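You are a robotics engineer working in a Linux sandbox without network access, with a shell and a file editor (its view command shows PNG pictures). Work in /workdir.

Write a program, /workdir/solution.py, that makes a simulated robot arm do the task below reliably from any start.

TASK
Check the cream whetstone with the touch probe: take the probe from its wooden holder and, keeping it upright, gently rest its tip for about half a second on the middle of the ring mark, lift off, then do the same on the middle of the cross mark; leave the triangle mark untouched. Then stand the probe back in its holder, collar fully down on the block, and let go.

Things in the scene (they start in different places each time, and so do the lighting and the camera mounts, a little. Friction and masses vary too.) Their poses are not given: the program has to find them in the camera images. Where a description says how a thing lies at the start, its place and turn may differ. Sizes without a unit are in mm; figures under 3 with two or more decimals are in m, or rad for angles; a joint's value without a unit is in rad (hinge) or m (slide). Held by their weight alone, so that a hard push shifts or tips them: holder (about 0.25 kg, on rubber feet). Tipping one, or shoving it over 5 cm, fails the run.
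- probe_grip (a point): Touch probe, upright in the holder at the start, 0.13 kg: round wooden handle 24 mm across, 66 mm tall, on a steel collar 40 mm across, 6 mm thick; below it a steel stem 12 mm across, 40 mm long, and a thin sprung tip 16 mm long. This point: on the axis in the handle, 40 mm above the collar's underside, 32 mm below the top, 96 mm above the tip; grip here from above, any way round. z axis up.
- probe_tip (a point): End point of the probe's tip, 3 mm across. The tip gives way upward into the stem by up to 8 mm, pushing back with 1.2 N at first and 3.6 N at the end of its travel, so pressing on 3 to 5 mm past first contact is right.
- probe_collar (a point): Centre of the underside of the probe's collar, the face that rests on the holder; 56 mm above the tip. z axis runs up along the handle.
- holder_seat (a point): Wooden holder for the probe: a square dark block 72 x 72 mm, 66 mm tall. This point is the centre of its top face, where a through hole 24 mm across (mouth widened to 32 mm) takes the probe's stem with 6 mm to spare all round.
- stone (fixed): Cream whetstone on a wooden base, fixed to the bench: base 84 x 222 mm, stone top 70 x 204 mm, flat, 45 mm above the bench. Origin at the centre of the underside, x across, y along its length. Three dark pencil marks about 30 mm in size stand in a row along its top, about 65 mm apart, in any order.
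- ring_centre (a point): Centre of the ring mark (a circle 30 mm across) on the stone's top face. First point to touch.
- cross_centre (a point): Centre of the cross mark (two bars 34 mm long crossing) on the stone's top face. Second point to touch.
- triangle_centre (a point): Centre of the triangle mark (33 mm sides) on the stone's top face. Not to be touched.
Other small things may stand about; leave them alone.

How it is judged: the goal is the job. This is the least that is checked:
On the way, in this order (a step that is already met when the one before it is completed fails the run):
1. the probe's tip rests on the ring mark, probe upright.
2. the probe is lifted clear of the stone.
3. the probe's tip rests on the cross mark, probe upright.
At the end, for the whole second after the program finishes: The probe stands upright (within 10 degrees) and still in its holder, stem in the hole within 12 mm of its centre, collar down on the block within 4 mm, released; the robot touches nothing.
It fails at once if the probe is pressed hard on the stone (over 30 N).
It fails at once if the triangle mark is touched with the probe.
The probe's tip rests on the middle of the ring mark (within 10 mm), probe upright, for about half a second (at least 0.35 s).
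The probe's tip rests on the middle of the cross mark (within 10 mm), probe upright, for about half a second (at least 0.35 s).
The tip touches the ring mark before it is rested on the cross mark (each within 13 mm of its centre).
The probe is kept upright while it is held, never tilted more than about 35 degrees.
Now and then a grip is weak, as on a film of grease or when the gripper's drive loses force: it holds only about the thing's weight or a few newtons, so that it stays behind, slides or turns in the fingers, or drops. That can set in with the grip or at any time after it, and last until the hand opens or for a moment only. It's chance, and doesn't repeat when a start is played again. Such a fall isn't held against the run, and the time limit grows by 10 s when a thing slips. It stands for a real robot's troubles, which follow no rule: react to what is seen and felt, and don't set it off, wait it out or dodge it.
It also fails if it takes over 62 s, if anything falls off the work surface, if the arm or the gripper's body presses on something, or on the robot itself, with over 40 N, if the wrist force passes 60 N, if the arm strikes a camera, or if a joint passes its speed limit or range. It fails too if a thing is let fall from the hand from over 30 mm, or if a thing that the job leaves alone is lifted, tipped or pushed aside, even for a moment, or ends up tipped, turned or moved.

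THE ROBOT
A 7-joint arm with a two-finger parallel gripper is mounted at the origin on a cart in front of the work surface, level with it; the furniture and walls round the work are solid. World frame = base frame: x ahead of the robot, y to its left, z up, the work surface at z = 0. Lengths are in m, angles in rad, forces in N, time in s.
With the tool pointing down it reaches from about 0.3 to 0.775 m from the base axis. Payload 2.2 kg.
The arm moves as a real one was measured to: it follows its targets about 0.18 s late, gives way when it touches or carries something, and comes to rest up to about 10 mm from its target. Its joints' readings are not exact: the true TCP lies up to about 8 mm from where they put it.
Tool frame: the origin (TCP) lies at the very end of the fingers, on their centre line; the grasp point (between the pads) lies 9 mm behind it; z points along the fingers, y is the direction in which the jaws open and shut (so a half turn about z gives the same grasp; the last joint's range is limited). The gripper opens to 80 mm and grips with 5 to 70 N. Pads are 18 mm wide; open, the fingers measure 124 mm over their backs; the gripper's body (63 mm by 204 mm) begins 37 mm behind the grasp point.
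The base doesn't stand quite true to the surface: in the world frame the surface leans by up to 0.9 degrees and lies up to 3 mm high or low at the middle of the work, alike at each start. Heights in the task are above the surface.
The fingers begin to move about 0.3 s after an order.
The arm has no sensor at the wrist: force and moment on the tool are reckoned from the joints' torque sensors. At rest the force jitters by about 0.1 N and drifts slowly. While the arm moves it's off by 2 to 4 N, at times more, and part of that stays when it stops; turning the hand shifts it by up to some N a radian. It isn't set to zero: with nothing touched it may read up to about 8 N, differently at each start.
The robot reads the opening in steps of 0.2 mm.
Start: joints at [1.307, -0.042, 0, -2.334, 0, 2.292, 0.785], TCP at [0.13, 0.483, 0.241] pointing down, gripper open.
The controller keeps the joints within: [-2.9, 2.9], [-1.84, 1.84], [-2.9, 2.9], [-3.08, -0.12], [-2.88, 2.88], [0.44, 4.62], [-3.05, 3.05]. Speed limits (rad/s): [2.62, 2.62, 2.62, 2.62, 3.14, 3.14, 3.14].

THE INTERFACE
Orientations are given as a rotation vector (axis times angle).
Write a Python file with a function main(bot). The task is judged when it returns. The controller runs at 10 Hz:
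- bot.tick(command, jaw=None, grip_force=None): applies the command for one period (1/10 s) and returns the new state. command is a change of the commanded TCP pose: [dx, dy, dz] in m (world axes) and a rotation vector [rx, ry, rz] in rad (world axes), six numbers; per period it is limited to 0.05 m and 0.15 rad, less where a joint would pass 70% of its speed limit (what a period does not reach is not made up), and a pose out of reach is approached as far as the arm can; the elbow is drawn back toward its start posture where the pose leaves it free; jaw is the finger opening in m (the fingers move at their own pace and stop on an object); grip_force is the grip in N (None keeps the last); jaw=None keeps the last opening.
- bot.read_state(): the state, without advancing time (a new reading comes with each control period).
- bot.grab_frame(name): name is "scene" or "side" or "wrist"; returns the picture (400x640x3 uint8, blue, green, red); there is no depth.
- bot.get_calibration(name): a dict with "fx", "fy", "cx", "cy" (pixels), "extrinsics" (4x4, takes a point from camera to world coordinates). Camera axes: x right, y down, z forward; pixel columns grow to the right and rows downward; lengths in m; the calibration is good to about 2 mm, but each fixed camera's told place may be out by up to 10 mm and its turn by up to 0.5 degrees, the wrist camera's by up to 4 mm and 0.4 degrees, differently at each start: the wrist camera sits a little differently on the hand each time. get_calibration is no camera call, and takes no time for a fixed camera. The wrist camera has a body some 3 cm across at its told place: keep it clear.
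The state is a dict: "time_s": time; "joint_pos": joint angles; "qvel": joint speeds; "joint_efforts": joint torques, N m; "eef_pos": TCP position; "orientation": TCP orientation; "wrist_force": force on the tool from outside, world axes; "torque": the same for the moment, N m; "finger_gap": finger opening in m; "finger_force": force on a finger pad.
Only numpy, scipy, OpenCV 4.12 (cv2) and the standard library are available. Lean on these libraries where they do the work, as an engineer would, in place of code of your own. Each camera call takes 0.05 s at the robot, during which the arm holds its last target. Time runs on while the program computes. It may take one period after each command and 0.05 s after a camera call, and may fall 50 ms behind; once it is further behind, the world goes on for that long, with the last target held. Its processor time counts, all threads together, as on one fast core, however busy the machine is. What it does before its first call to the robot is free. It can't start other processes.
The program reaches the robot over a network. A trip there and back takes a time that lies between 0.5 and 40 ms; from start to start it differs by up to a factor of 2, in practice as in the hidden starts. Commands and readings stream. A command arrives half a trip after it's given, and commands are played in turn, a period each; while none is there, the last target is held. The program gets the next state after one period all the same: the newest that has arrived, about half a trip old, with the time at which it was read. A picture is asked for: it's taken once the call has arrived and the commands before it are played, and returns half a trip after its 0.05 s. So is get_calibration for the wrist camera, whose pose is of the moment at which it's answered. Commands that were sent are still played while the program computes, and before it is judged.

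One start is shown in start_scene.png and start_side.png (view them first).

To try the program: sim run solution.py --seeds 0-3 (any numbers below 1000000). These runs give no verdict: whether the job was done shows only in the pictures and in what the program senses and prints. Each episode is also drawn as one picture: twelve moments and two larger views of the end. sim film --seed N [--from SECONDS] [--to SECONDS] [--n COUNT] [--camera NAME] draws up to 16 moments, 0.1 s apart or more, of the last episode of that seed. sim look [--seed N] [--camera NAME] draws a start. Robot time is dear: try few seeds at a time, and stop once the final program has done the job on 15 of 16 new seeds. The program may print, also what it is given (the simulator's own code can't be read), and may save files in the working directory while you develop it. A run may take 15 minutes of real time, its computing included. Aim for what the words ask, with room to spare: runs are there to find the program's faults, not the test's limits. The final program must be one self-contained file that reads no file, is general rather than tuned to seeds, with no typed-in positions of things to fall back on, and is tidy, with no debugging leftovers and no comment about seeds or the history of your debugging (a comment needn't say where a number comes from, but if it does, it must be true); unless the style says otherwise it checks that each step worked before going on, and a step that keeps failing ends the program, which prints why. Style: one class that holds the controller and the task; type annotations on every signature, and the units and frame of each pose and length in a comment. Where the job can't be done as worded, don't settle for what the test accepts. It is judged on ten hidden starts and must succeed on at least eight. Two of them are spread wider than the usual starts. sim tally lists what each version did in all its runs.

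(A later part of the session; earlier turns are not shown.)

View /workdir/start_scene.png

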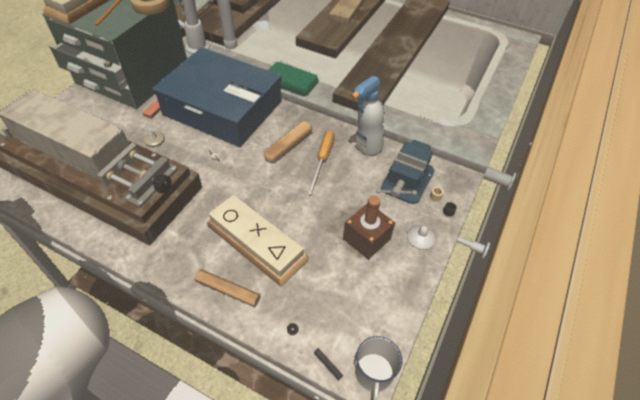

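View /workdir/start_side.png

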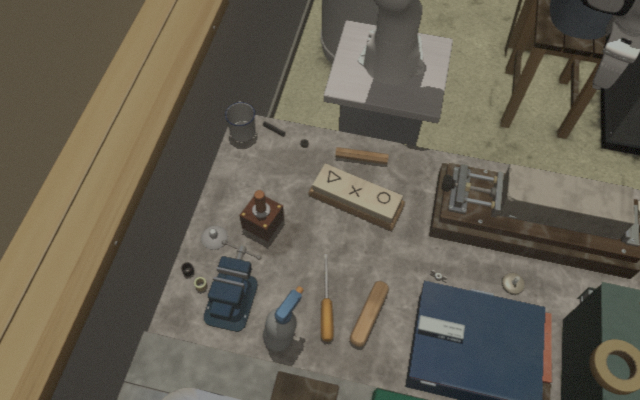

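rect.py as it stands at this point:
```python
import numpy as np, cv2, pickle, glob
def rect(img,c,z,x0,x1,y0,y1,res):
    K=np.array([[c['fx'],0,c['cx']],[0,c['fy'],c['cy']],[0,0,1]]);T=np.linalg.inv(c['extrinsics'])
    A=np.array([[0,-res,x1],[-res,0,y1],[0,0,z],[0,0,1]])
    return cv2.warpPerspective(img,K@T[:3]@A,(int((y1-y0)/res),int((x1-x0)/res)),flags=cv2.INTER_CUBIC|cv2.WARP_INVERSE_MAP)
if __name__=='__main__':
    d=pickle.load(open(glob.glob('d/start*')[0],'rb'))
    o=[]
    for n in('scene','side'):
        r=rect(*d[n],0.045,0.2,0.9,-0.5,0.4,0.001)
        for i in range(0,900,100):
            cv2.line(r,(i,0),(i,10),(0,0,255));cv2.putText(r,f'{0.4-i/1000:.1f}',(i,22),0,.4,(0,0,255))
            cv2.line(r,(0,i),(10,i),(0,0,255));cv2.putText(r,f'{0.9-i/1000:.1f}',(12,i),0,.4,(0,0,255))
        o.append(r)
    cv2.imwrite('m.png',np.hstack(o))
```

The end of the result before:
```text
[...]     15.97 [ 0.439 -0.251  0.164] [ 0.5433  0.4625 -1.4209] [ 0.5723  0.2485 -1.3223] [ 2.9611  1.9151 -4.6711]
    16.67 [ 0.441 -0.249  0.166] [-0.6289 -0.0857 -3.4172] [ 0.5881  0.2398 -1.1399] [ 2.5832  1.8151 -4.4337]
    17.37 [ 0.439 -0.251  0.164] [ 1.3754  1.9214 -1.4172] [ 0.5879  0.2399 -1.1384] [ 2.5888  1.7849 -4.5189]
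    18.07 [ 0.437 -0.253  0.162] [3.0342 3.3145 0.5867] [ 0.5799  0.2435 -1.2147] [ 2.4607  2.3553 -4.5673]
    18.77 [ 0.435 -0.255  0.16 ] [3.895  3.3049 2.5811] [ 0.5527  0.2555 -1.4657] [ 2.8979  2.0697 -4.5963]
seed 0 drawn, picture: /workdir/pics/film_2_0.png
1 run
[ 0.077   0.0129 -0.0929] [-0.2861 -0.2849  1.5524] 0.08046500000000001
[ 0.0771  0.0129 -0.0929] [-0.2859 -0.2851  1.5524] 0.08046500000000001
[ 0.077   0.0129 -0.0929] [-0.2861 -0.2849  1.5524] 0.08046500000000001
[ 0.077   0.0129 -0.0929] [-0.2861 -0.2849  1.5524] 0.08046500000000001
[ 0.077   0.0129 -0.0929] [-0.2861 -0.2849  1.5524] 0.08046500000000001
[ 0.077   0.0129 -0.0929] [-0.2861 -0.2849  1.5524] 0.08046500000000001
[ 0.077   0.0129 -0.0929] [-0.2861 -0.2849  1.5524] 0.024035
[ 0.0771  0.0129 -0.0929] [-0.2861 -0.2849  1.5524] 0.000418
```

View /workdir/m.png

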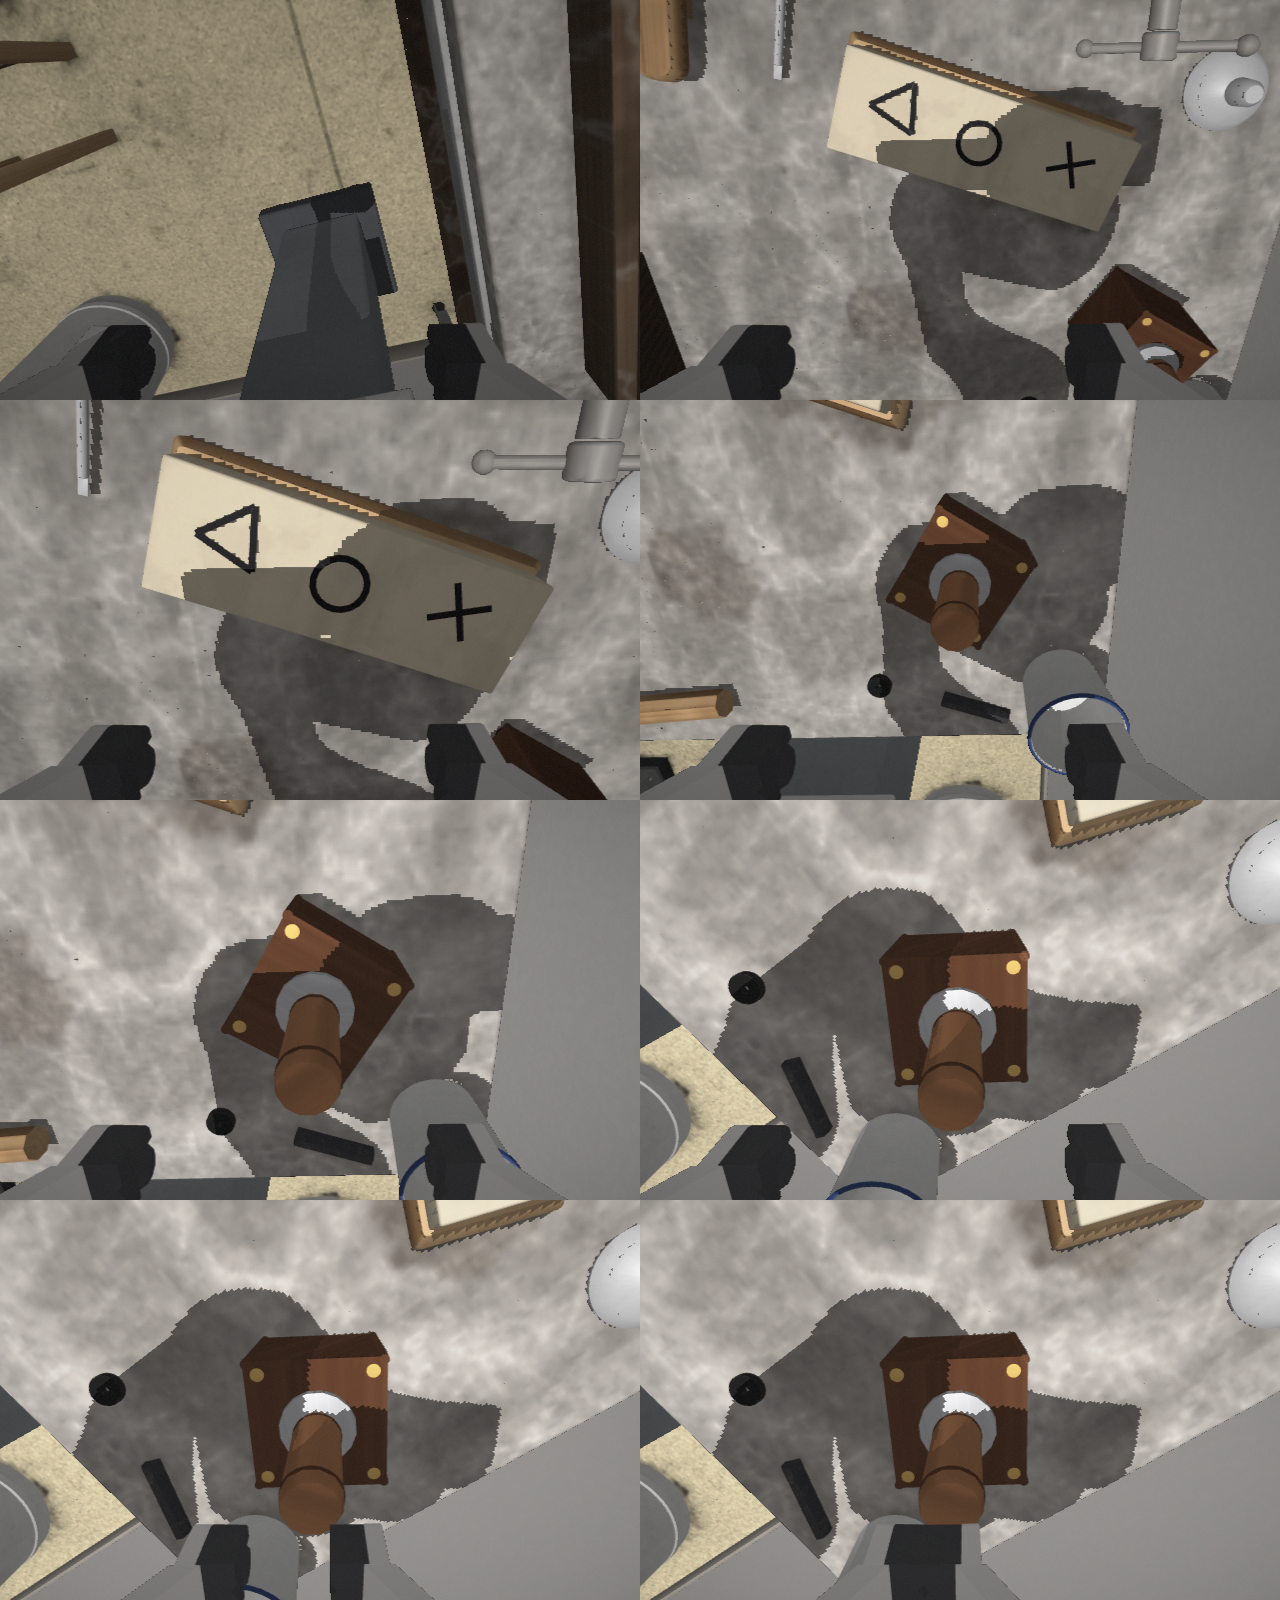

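```bash
cd /workdir; cat > a1.py <<'E'
import cv2,numpy as np,pickle
from rect import rect
L,F=pickle.load(open('d/p1.pkl','rb'))
o=[];o2=[]
for k,z,x,y in((1,.045,.61,-.12),(2,.045,.61,-.12),(4,.066,.435,-.255),(5,.066,.435,-.255)):
    h=.125 if z<.05 else .0625
    r=rect(F[k][0],F[k][1],z,x-h,x+h,y-h,y+h,h/250)[:499,:499];o.append(r)
    l=np.log(r.astype(np.float32)+4)
    o2.append(np.clip(np.dstack([l[...,0]*0,(l[...,1]-l[...,0])*300,(l[...,2]-l[...,1])*400]),0,255).astype(np.uint8))
cv2.imwrite('m.png',np.vstack([np.hstack(o),np.hstack(o2)]))
im=F[5][0]
for n,(u,v) in dict(pinlit=(373,167),pinsh=(256,172),woodlit=(360,180),woodsh=(270,200),collit=(325,198),colsh=(286,225),handle=(312,300),table=(500,100),tabsh=(200,150),finger=(120,350)).items(): print(n,im[v-1:v+2,u-1:u+2].mean((0,1)).round())
E
python3 a1.py
```

View /workdir/m.png

```text
pinlit [122. 208. 241.]
pinsh [ 59.  99. 121.]
woodlit [ 50.  69. 104.]
woodsh [28. 37. 55.]
collit [238. 237. 237.]
colsh [105. 104. 104.]
handle [43. 61. 87.]
table [159. 166. 172.]
tabsh [73. 76. 78.]
finger [39. 39. 38.]
```

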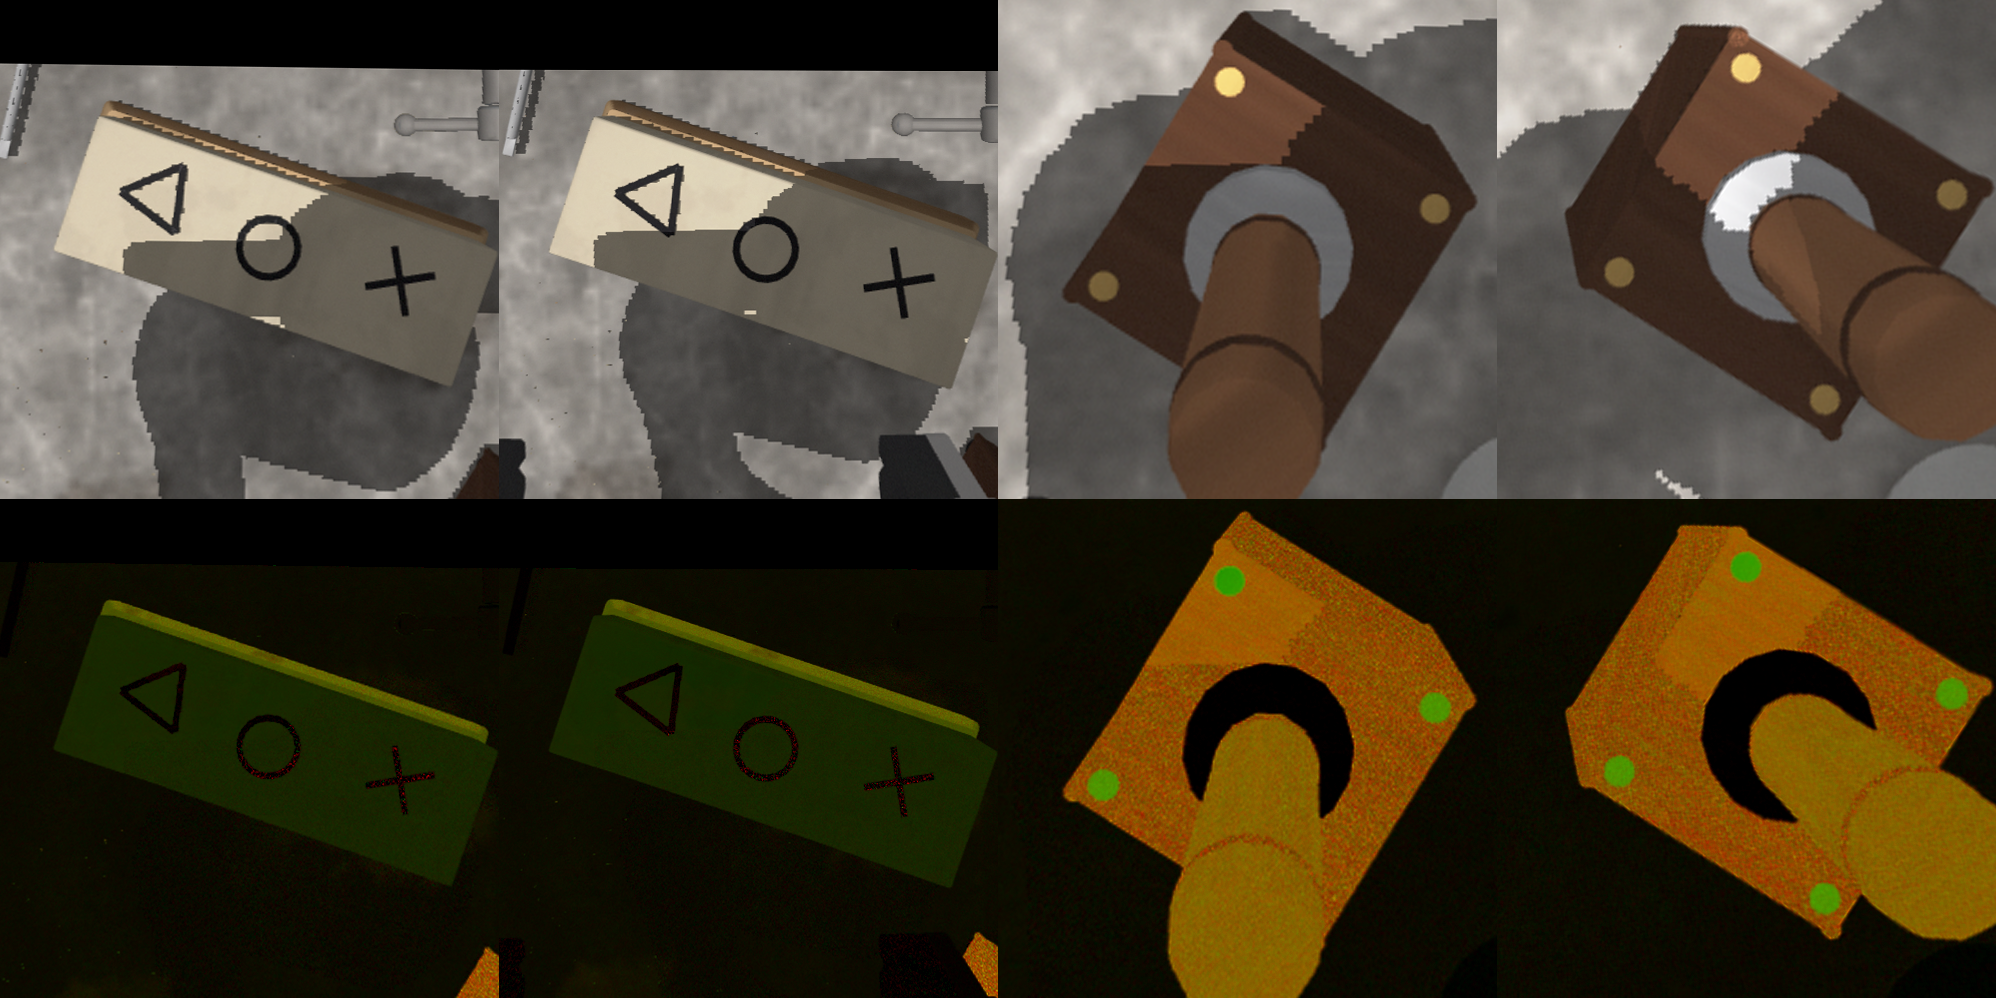

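```bash
cd /workdir; cat > vis.py <<'E'
import itertools, cv2, numpy as np
from scipy.optimize import least_squares
def view(img,c):
    K=np.array([[c['fx'],0,c['cx']],[0,c['fy'],c['cy']],[0,0,1]]);E=np.array(c['extrinsics'])
    return img,K@np.linalg.inv(E)[:3],E[:3,3]
def plan(v,centre,half,res):
    n=int(round(2*half/res))+1
    A=np.array([[res,0,centre[0]-half],[0,res,centre[1]-half],[0,0,centre[2]],[0,0,1]])
    return cv2.warpPerspective(v[0],v[1]@A,(n,n),flags=cv2.INTER_LINEAR|cv2.WARP_INVERSE_MAP).astype(np.float32),A[:3]
def chroma(im):
    l=np.log(im.astype(np.float32)+4);return l[...,2]-l[...,1],l[...,1]-l[...,0]
def blobs(v,centre,half,res,thr):
    im,A=plan(v,centre,half,res);g=im[...,1]+1
    k=int(0.010/res)|1
    bg=cv2.morphologyEx(g,cv2.MORPH_CLOSE,cv2.getStructuringElement(cv2.MORPH_ELLIPSE,(k,k)))
    n,lab,st,_=cv2.connectedComponentsWithStats((g<thr*bg).astype(np.uint8))
    out=[]
    for i in range(1,n):
        x,y,w,h,a=st[i]
        if not(0.02<min(w,h)*res and max(w,h)*res<0.044): continue
        r,c=np.nonzero(lab[y:y+h,x:x+w]==i)
        out.append(np.c_[c+x,r+y,np.ones(len(c))]@A.T)
    return out
def row(bl):
    C=[b.mean(0) for b in bl];best=None
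    for i,j in itertools.combinations(range(len(C)),2):
        d=np.linalg.norm(C[i]-C[j])
        if not .105<d<.16: continue
        for k in range(len(C)):
            e=np.linalg.norm(C[k]-(C[i]+C[j])/2)
            if e<.016 and (best is None or e<best[0]): best=(e,i,k,j)
    return None if best is None else [bl[i] for i in best[1:]]
def holder(vs,centre,half):
    res=.003;tot=0
    for v in vs:
        im,A=plan(v,[*centre[:2],.066],half,res);red,yel=chroma(im)
        m=((red>.28)&(yel<red+.05)).astype(np.float32)
        r=np.hypot(*np.mgrid[-26:27,-26:27])*res
        a=(r>.022)&(r<.036);b=(r>.062)&(r<.078)
        tot=tot+cv2.filter2D(m,-1,(a/a.sum()-b/b.sum()).astype(np.float32))/len(vs)
    _,s,_,p=cv2.minMaxLoc(tot);t=tot.copy();cv2.circle(t,p,25,0,-1)
    return A@[*p,1],s,t.max()
if __name__=='__main__':
    import pickle,glob,time
    np.set_printoptions(precision=4,suppress=True,linewidth=150)
    d=pickle.load(open(glob.glob('d/start*')[0],'rb'))
    for i,n in [(i,'scene') for i in [1,2,3,4]+list(range(6,26))]+[(0,'side')]:
        v=view(cv2.imread(f'pics/look_{i}.png') if i else d[n][0],d[n][1]);t=time.process_time()
        b=blobs(v,[.54,0,.045],.42,.0015,.72);r=row(b)
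        print(i,len(b),r and np.array([x.mean(0)[:2] for x in r]).ravel(),holder([v],[.54,0],.42),round(time.process_time()-t,3))
    L,F=pickle.load(open('d/p1.pkl','rb'))
    for k in(1,2):
        v=view(*F[k][:2])
        for thr in(.5,.6,.7):
          for b in row(blobs(v,[.61,-.12,.045],.13,.0005,thr)):
            r=np.linalg.norm(b-b.mean(0),axis=1)*1e3;print(k,b.mean(0),r.mean(),r.std(),r.min(),r.max(),len(b))
E
python3 vis.py
```

```text
1 2 None (array([0.624, 0.42 , 0.066]), 0.6692307591438293, np.float32(0.14615385)) 0.02
2 2 None (array([ 0.465, -0.24 ,  0.066]), 0.9236670732498169, np.float32(0.35)) 0.016
3 2 None (array([ 0.531, -0.285,  0.066]), 0.8567155003547668, np.float32(0.7076923)) 0.015
4 3 [ 0.5168 -0.0963  0.5307 -0.0349  0.5266  0.0343] (array([ 0.402, -0.195,  0.066]), 0.8908628225326538, np.float32(0.32307693)) 0.016
6 2 None (array([ 0.546, -0.216,  0.066]), 0.7948310971260071, np.float32(0.6769231)) 0.015
7 3 [ 0.3805 -0.1217  0.3898 -0.0539  0.4059  0.0074] (array([ 0.459, -0.351,  0.066]), 0.9172975420951843, np.float32(0.33076924)) 0.016
8 2 None (array([ 0.366, -0.207,  0.066]), 0.8423076868057251, np.float32(0.34615386)) 0.016
9 3 [ 0.3787 -0.1304  0.3979 -0.0726  0.3979 -0.0083] (array([ 0.573, -0.129,  0.066]), 0.7187423706054688, np.float32(0.29615384)) 0.015
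10 2 None (array([ 0.462, -0.324,  0.066]), 0.8153846263885498, np.float32(0.33076924)) 0.015
11 3 [ 0.5494 -0.0448  0.5239  0.0102  0.5076  0.0798] (array([ 0.447, -0.234,  0.066]), 0.918498158454895, np.float32(0.45384616)) 0.016
12 2 None (array([0.612, 0.42 , 0.066]), 0.5230769515037537, np.float32(0.36153847)) 0.015
13 1 None (array([ 0.447, -0.177,  0.066]), 0.9096052050590515, np.float32(0.3423077)) 0.015
14 2 None (array([ 0.573, -0.243,  0.066]), 0.5113959908485413, np.float32(0.46923077)) 0.016
15 3 None (array([ 0.477, -0.261,  0.066]), 0.8813390135765076, np.float32(0.32692307)) 0.015
16 3 [ 0.5015 -0.0779  0.4884 -0.0232  0.468   0.0469] (array([0.57 , 0.378, 0.066]), 0.33076924085617065, np.float32(0.1)) 0.015
17 3 [ 0.4731 -0.1304  0.4928 -0.0632  0.5151 -0.0043] (array([ 0.543, -0.267,  0.066]), 0.8410663604736328, np.float32(0.50769234)) 0.016
18 3 [ 0.4821 -0.1602  0.4832 -0.0894  0.4955 -0.0268] (array([ 0.402, -0.282,  0.066]), 0.9588929414749146, np.float32(0.32692307)) 0.016
19 3 [ 0.5552 -0.2092  0.5736 -0.1503  0.5701 -0.0774] (array([ 0.462, -0.333,  0.066]), 0.9326821565628052, np.float32(0.35)) 0.016
20 2 None (array([ 0.45 , -0.324,  0.066]), 0.8192307949066162, np.float32(0.33461538)) 0.017
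21 3 [ 0.3768 -0.1634  0.4007 -0.103   0.4245 -0.0445] (array([ 0.438, -0.279,  0.066]), 0.9009564518928528, np.float32(0.32307693)) 0.016
22 3 [ 0.419  -0.1968  0.4224 -0.1291  0.4141 -0.0699] (array([ 0.522, -0.339,  0.066]), 0.8241351246833801, np.float32(0.32692307)) 0.015
23 3 [ 0.4928 -0.1102  0.5188 -0.0522  0.5426  0.0029] (array([ 0.435, -0.252,  0.066]), 0.9281237125396729, np.float32(0.33076924)) 0.015
24 3 [ 0.4612 -0.072   0.4457 -0.0114  0.4486  0.0527] (array([ 0.456, -0.321,  0.066]), 0.48461538553237915, np.float32(0.32692307)) 0.016
25 2 None (array([ 0.57 , -0.309,  0.066]), 0.8301587104797363, np.float32(0.32692307)) 0.015
0 3 None (array([ 0.438, -0.246,  0.066]), 0.8641636371612549, np.float32(0.17350428)) 0.016
1 [ 0.5947 -0.1948  0.045 ] 9.235846939293335 4.76763622848188 0.28788416226225444 17.602926382458474 929
1 [ 0.6116 -0.129   0.045 ] 14.572119892283746 1.0594733878291407 11.868629550084497 16.699144475711215 1275
1 [ 0.6369 -0.0748  0.045 ] 13.317378003633683 3.0214456291264433 8.15426455983488 20.35544565620845 1427
1 [ 0.5947 -0.1948  0.045 ] 9.353571762088084 4.780560805170498 0.2978373357225468 17.685736026603223 1015
1 [ 0.6116 -0.129   0.045 ] 14.602576474670036 1.1207198545894572 11.904174440442544 17.020550158674347 1367
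1 [ 0.6368 -0.0748  0.045 ] 13.294803866601434 3.07759672945076 7.967195219559888 20.465100402122435 1543
1 [ 0.5946 -0.1949  0.045 ] 9.476633515248134 4.797068288838992 0.20502193450847803 17.921760325335402 1102
1 [ 0.6114 -0.1291  0.045 ] 14.612059141998413 1.170021196454687 11.356298895587425 17.204544356760305 1460
1 [ 0.6368 -0.075   0.045 ] 13.315971921292856 3.0991957330961206 7.590325478173062 20.5951999396093 1666
2 [ 0.5938 -0.1948  0.045 ] 9.404325910826774 4.835121572142275 0.30723762741317706 17.834068266083655 990
2 [ 0.6101 -0.1283  0.045 ] 14.744177035527331 1.0526976833324377 12.419909246471242 16.891783646509715 1301
2 [ 0.6362 -0.0731  0.045 ] 13.40125748196443 3.0975895146063483 8.047283521647634 20.72181255542379 1501
2 [ 0.5938 -0.1948  0.045 ] 9.500246539369893 4.853482646232289 0.29678021781510705 17.974073655703886 1060
2 [ 0.6102 -0.1283  0.045 ] 14.772454979805142 1.1046996122465336 12.42831088339037 17.467756261927786 1391
2 [ 0.6362 -0.0733  0.045 ] 13.419756559390963 3.1333427804880722 7.763971235598754 20.909906276957955 1598
2 [ 0.5938 -0.1948  0.045 ] 9.591301598734084 4.867343975931321 0.2597228847856075 18.062741850080638 1122
2 [ 0.6102 -0.1283  0.045 ] 14.775758722222152 1.1793827117107183 12.30040736746214 17.794945410853124 1481
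2 [ 0.6362 -0.0733  0.045 ] 13.43413721906964 3.1658264516511174 7.826153657201938 20.95554185600083 1685
```

```bash
cd /workdir; for s in 0 11 15 3 10 14 22 9; do sim look --seed $s --camera side; done >/dev/null; cat > a2.py <<'E'
from vis import *
import pickle,glob,time
np.set_printoptions(precision=3,suppress=True,linewidth=150)
d=pickle.load(open(glob.glob('d/start*')[0],'rb'))
RES=.002
def holder_score(v):
    im,A=plan(v,[.54,0,.066],.42,RES);red,yel=chroma(cv2.GaussianBlur(im,(0,0),1))
    m=np.clip(np.minimum(red,2*red-yel),0,.5)
    r=np.hypot(*np.mgrid[-40:41,-40:41])*RES
    a=(r>.024)&(r<.036);b=(r>.062)&(r<.078)
    mean=cv2.filter2D(m,-1,(a/a.sum()).astype(np.float32));sq=cv2.filter2D(m*m,-1,(a/a.sum()).astype(np.float32))
    return mean-cv2.filter2D(m,-1,(b/b.sum()).astype(np.float32))-.5*np.sqrt(np.maximum(sq-mean**2,0)),A
def stone_score(v):
    im,A=plan(v,[.54,0,.045],.42,RES)
    bg=cv2.morphologyEx(im,cv2.MORPH_CLOSE,cv2.getStructuringElement(cv2.MORPH_ELLIPSE,(7,7)))
    ink=1-(im[...,1]+4)/(bg[...,1]+4);red,yel=chroma(bg)
    r=np.hypot(*np.mgrid[-15:16,-15:16])*RES
    a=r<.018;b=(r>.022)&(r<.028)
    m=cv2.filter2D(ink,-1,(a/a.sum()-2*b/b.sum()).astype(np.float32))
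    cream=cv2.blur(yel-red,(21,21))
    m=cv2.dilate(m*(cream>.04),np.ones((7,7)))
    best=np.zeros_like(m)
    for t in np.radians(np.arange(0,180,7.5)):
        dx,dy=np.round(.065/RES*np.array([np.cos(t),np.sin(t)])).astype(int)
        best=np.maximum(best,np.minimum(np.roll(m,(dy,dx),(0,1)),np.roll(m,(-dy,-dx),(0,1))))
    return cv2.blur(np.minimum(best,m),(5,5)),A
def peak(s,A):
    _,v,_,p=cv2.minMaxLoc(s);t=s.copy();cv2.circle(t,p,40,0,-1);return (A@[*p,1])[:2],round(v,3),round(float(t.max()),3)
for i,n in [(i,'scene') for i in [1,2,3,4]+list(range(6,26))]+[(i,'side') for i in range(26,34)]:
    v=view(cv2.imread(f'pics/look_{i}.png'),d[n][1]);t=time.process_time()
    print(i,*peak(*stone_score(v)),'|',*peak(*holder_score(v)),round(time.process_time()-t,3))
E
python3 a2.py
```

```text
1 [ 0.618 -0.126] 0.123 0.021 | [ 0.438 -0.254] 0.225 0.182 0.057
2 [ 0.544 -0.084] 0.117 0.043 | [ 0.464 -0.24 ] 0.311 0.103 0.053
3 [ 0.518 -0.01 ] 0.119 0.02 | [ 0.532 -0.286] 0.28 0.193 0.054
4 [ 0.526 -0.034] 0.123 0.026 | [ 0.402 -0.194] 0.301 0.086 0.052
6 [ 0.512 -0.008] 0.117 0.02 | [ 0.546 -0.218] 0.253 0.206 0.052
7 [ 0.392 -0.06 ] 0.13 0.039 | [ 0.458 -0.35 ] 0.299 0.088 0.054
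8 [ 0.558 -0.132] 0.114 0.017 | [ 0.366 -0.208] 0.251 0.098 0.052
9 [ 0.394 -0.072] 0.12 0.034 | [ 0.57 -0.13] 0.23 0.073 0.051
10 [ 0.48  -0.016] 0.115 0.026 | [ 0.46  -0.324] 0.26 0.071 0.052
11 [0.526 0.014] 0.133 0.013 | [ 0.448 -0.234] 0.332 0.118 0.051
12 [ 0.53  -0.016] 0.115 0.024 | [ 0.396 -0.22 ] 0.228 0.143 0.052
13 [ 0.554 -0.018] 0.109 0.02 | [ 0.446 -0.176] 0.277 0.101 0.052
14 [0.492 0.002] 0.097 0.021 | [ 0.572 -0.244] 0.188 0.156 0.052
15 [0.454 0.04 ] 0.11 0.028 | [ 0.476 -0.262] 0.314 0.097 0.052
16 [ 0.482 -0.016] 0.117 0.02 | [ 0.476 -0.31 ] 0.18 0.093 0.054
17 [ 0.494 -0.068] 0.132 0.022 | [ 0.544 -0.266] 0.291 0.144 0.052
18 [ 0.486 -0.094] 0.132 0.031 | [ 0.402 -0.284] 0.333 0.09 0.052
19 [ 0.566 -0.148] 0.124 0.022 | [ 0.462 -0.332] 0.323 0.077 0.052
20 [ 0.496 -0.054] 0.116 0.022 | [ 0.448 -0.326] 0.239 0.1 0.052
21 [ 0.4   -0.108] 0.131 0.029 | [ 0.44 -0.28] 0.342 0.086 0.051
22 [ 0.416 -0.134] 0.123 0.024 | [ 0.52 -0.34] 0.256 0.09 0.051
23 [ 0.516 -0.056] 0.112 0.039 | [ 0.434 -0.252] 0.311 0.08 0.051
24 [ 0.45  -0.008] 0.116 0.022 | [ 0.454 -0.322] 0.219 0.086 0.051
25 [ 0.512 -0.052] 0.112 0.029 | [ 0.57  -0.308] 0.256 0.096 0.05
26 [ 0.612 -0.118] 0.132 0.024 | [ 0.438 -0.246] 0.295 0.089 0.052
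27 [ 0.558 -0.01 ] 0.116 0.012 | [ 0.46  -0.176] 0.219 0.107 0.052
28 [ 0.492 -0.072] 0.118 0.024 | [ 0.562 -0.262] 0.339 0.08 0.053
29 [ 0.512 -0.03 ] 0.116 0.03 | [ 0.398 -0.2  ] 0.304 0.103 0.052
30 [ 0.552 -0.026] 0.113 0.018 | [ 0.412 -0.226] 0.223 0.088 0.052
31 [0.508 0.002] 0.111 0.025 | [ 0.492 -0.29 ] 0.281 0.091 0.051
32 [ 0.484 -0.008] 0.115 0.018 | [ 0.498 -0.322] 0.258 0.085 0.051
33 [ 0.51  -0.008] 0.115 0.02 | [ 0.434 -0.25 ] 0.259 0.079 0.051
```

```bash
cd /workdir; cat vis.py | sed '/^if __name__/,$d' > p2.py; cat >> p2.py <<'E'
import pickle
from scipy.spatial.transform import Rotation as Rot
np.set_printoptions(precision=4,suppress=True,linewidth=150)
def down(y): return Rot.from_euler('z',y)*Rot.from_rotvec([np.pi,0,0])
def pins(v,c):
    res=.0004
    im,A=plan(v,c,.075,res);red,yel=chroma(cv2.GaussianBlur(im,(0,0),1))
    n,lab,st,ce=cv2.connectedComponentsWithStats(((yel-red>.1)&(yel>.3)).astype(np.uint8))
    P=[A@[*ce[i],1] for i in range(1,n) if 20e-6<st[i,4]*res*res<70e-6]
    for t in itertools.permutations(P,3):
        a,b=t[1]-t[0],t[2]-t[0]
        if abs(np.linalg.norm(a)-.058)<.006 and np.linalg.norm(np.cross([0,0,1],a)-b)<.004:
            s=np.linalg.norm(t[1]-t[2])/2**.5;m=(t[1]+t[2])/2
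            print('pins',len(P),m,s);return v[2]+(m-v[2])*.058/s
def main(bot):
    s=bot.read_state(); L=[];F=[]
    st={'p':s['eef_pos'].copy(),'R':Rot.from_rotvec(s['orientation']),'b':np.zeros(3),'ref':[s['eef_pos'].copy()]*3,'s':s}
    def tick(p,R,gain=0,**k):
        st['b']=np.clip(st['b']+gain*(st['ref'][-3]*.3+st['ref'][-2]*.7-st['s']['eef_pos']),-.012,.012);c=p+st['b']
        s=bot.tick(np.r_[c-st['p'],(R*st['R'].inv()).as_rotvec()],**k); st['p']=c.copy();st['R']=R;st['ref'].append(p.copy());st['s']=s
        L.append((p.copy(),c,s)); return s
    def move(p,y,T,hold=8,gain=0,lin=False):
        p=np.array(p);p0=st['ref'][-1];R0=st['R'];dr=(down(y)*R0.inv()).as_rotvec();n=int(T*10)
        for i in range(1,n+1):
            u=i/n;u=u if lin else u*u*(3-2*u);tick(p0+(p-p0)*u,Rot.from_rotvec(dr*u)*R0,gain)
        for i in range(hold): s=tick(p,st['R'],.3 if i>1 else 0)
        if hold: print(round(s['time_s'],2),p,(s['eef_pos']-p)*1e3,np.degrees((Rot.from_rotvec(s['orientation'])*st['R'].inv()).as_rotvec()),s['wrist_force'])
    def snap():
        F.append((bot.grab_frame('wrist'),bot.get_calibration('wrist'),bot.read_state()));return view(*F[-1][:2])
    def wait(n,**k):
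        for i in range(n): tick(st['ref'][-1],st['R'],**k)
    move([0.45,0.25,0.32],0.5,1.6,0)
    move([0.6,-0.12,0.16],0,1.8);v=snap()
    b=row(blobs(v,[.61,-.12,.045],.13,.0005,.6));M=[v[2]+(x.mean(0)-v[2])*.96 for x in b];print(M)
    move([0.6,-0.12,0.2],0,.5,0)
    move([0.435,-0.255,0.18],.5,1.5);h=pins(snap(),[.435,-.255,.066]);print(h)
    move(h+[0,0,.09],.5,.6);h=pins(snap(),h);print(h)
    move(h+[0,0,.031],.5,1,12);pins(snap(),h)
    wait(15,jaw=0,grip_force=40);pins(snap(),h)
    move(h+[0,0,.125],.5,1.2);pins(snap(),h)
    for m,deep in((M[1],.004),(M[0],.012)):
        move(m+[0,0,.15],0,1.5,0);snap()
        move(m+[0,0,.087+.015],0,1);snap()
        print('descend',len(L))
        move(m+[0,0,.087-deep],0,(.015+deep)/.008,0,gain=.2,lin=True);wait(8);snap()
        move(m+[0,0,.11],0,.8,2);snap()
    move(m+[0,0,.15],0,.5,0)
    move(h+[0,0,.125],.5,1.5);pins(snap(),h)
    move(h+[0,0,.097],.5,.6);pins(snap(),h)
    print('insert',len(L))
    move(h+[0,0,.036],.5,1.2,0,gain=.1)
    move(h+[0,0,.027],.5,1,0,gain=.1,lin=True);wait(5);snap()
    wait(10,jaw=.08);move(h+[0,0,.1],.5,1);pins(snap(),h)
    pickle.dump((L,F),open('d/p2.pkl','wb'))
E
sim run p2.py --seeds 0; python3 -c "
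import cv2,numpy as np,pickle
L,F=pickle.load(open('d/p2.pkl','rb'))
I=[f[0][:,120:520] for f in F];print(len(I));I+=[I[0]*0]*5
cv2.imwrite('m.png',np.vstack([np.hstack(I[i:i+5]) for i in range(0,20,5)]))"
```

View /workdir/m.png

```text
seed 0: ran (42.96 s)
  peaks (forces smoothed over 0.04 s; joint_speed as a share of its limit): {'wrist_N': 2.56, 'joint_speed': 0.27}
  printed:
    4.18 [ 0.6  -0.12  0.16] [2.1238 2.9627 1.0503] [ 0.2835 -0.1224 -0.5505] [ 4.5856 -1.1675 -4.9182]
    [array([ 0.5976, -0.1921,  0.0533]), array([ 0.6138, -0.1286,  0.0533]), array([ 0.6382, -0.0762,  0.0533])]
    7.1 [ 0.435 -0.255  0.18 ] [ 0.6876  0.1935 -0.1196] [ 0.5908  0.7077 -1.6352] [ 5.0219  1.4051 -5.2259]
    pins 3 [ 0.4343 -0.2629  0.066 ] 0.060411412763375076
    [ 0.4372 -0.2617  0.0743]
    8.61 [ 0.4372 -0.2617  0.1643] [-6.2174  3.7757 -1.6111] [ 0.238   0.1806 -1.4103] [ 5.3857  1.0619 -4.2177]
    pins 3 [ 0.4423 -0.2622  0.0743] 0.05727312507274737
    [ 0.4415 -0.2625  0.072 ]
    10.93 [ 0.4415 -0.2625  0.103 ] [ 2.3942 -1.0555 -2.1907] [-0.084   0.1296 -1.1093] [ 4.9243 -0.4488 -4.1475]
    pins 3 [ 0.4399 -0.2606  0.072 ] 0.05835575876515785
    pins 3 [ 0.4398 -0.2606  0.072 ] 0.05832136385908379
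    14.66 [ 0.4415 -0.2625  0.197 ] [ 1.0206 -0.7356 -1.3319] [ 0.3848 -0.3466 -1.0999] [ 4.7224  0.869  -6.7578]
    pins 3 [ 0.438  -0.2628  0.072 ] 0.05854887983480872
    18.18 [ 0.6138 -0.1286  0.1553] [-4.0385  0.9899  0.2682] [1.0162 0.5458 0.6655] [ 5.9313 -2.8611 -6.6139]
    descend 174
    22.52 [ 0.6138 -0.1286  0.1633] [ 4.3534 -1.1247 -8.2058] [ 0.2871 -0.2641  0.7434] [ 6.6719 -1.0031 -6.6565]
    26.04 [ 0.5976 -0.1921  0.1553] [ 3.486  -1.5722 -2.6278] [-0.3249  0.9677 -1.238 ] [ 6.4706 -1.8162 -5.0925]
    descend 248
    31.38 [ 0.5976 -0.1921  0.1633] [  3.1126  -0.4018 -12.4254] [-0.562  -0.0511 -1.1111] [ 6.8778 -2.6648 -6.9304]
    34.28 [ 0.4415 -0.2625  0.197 ] [ 2.183  -0.4014 -0.2158] [-0.0841  0.4592 -1.2498] [ 5.6636  0.6512 -6.5706]
    pins 3 [ 0.4365 -0.2628  0.072 ] 0.05872133020927961
    35.8 [ 0.4415 -0.2625  0.169 ] [-6.8012  2.5663 -1.3744] [-0.0385  0.5869 -1.24  ] [ 4.3269 -0.0397 -5.7873]
    pins 3 [ 0.4411 -0.2623  0.072 ] 0.05783366515182727
    insert 341
    41.53 [ 0.4415 -0.2625  0.172 ] [ 4.2368 -2.5913 -0.3886] [-0.3737 -0.0631 -1.1184] [ 4.7232  2.0807 -5.3512]
    pins 3 [ 0.4379 -0.2622  0.072 ] 0.05880552692316921
seed 0 drawn, picture: /workdir/pics/film_3_0.png
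1 run
18
```

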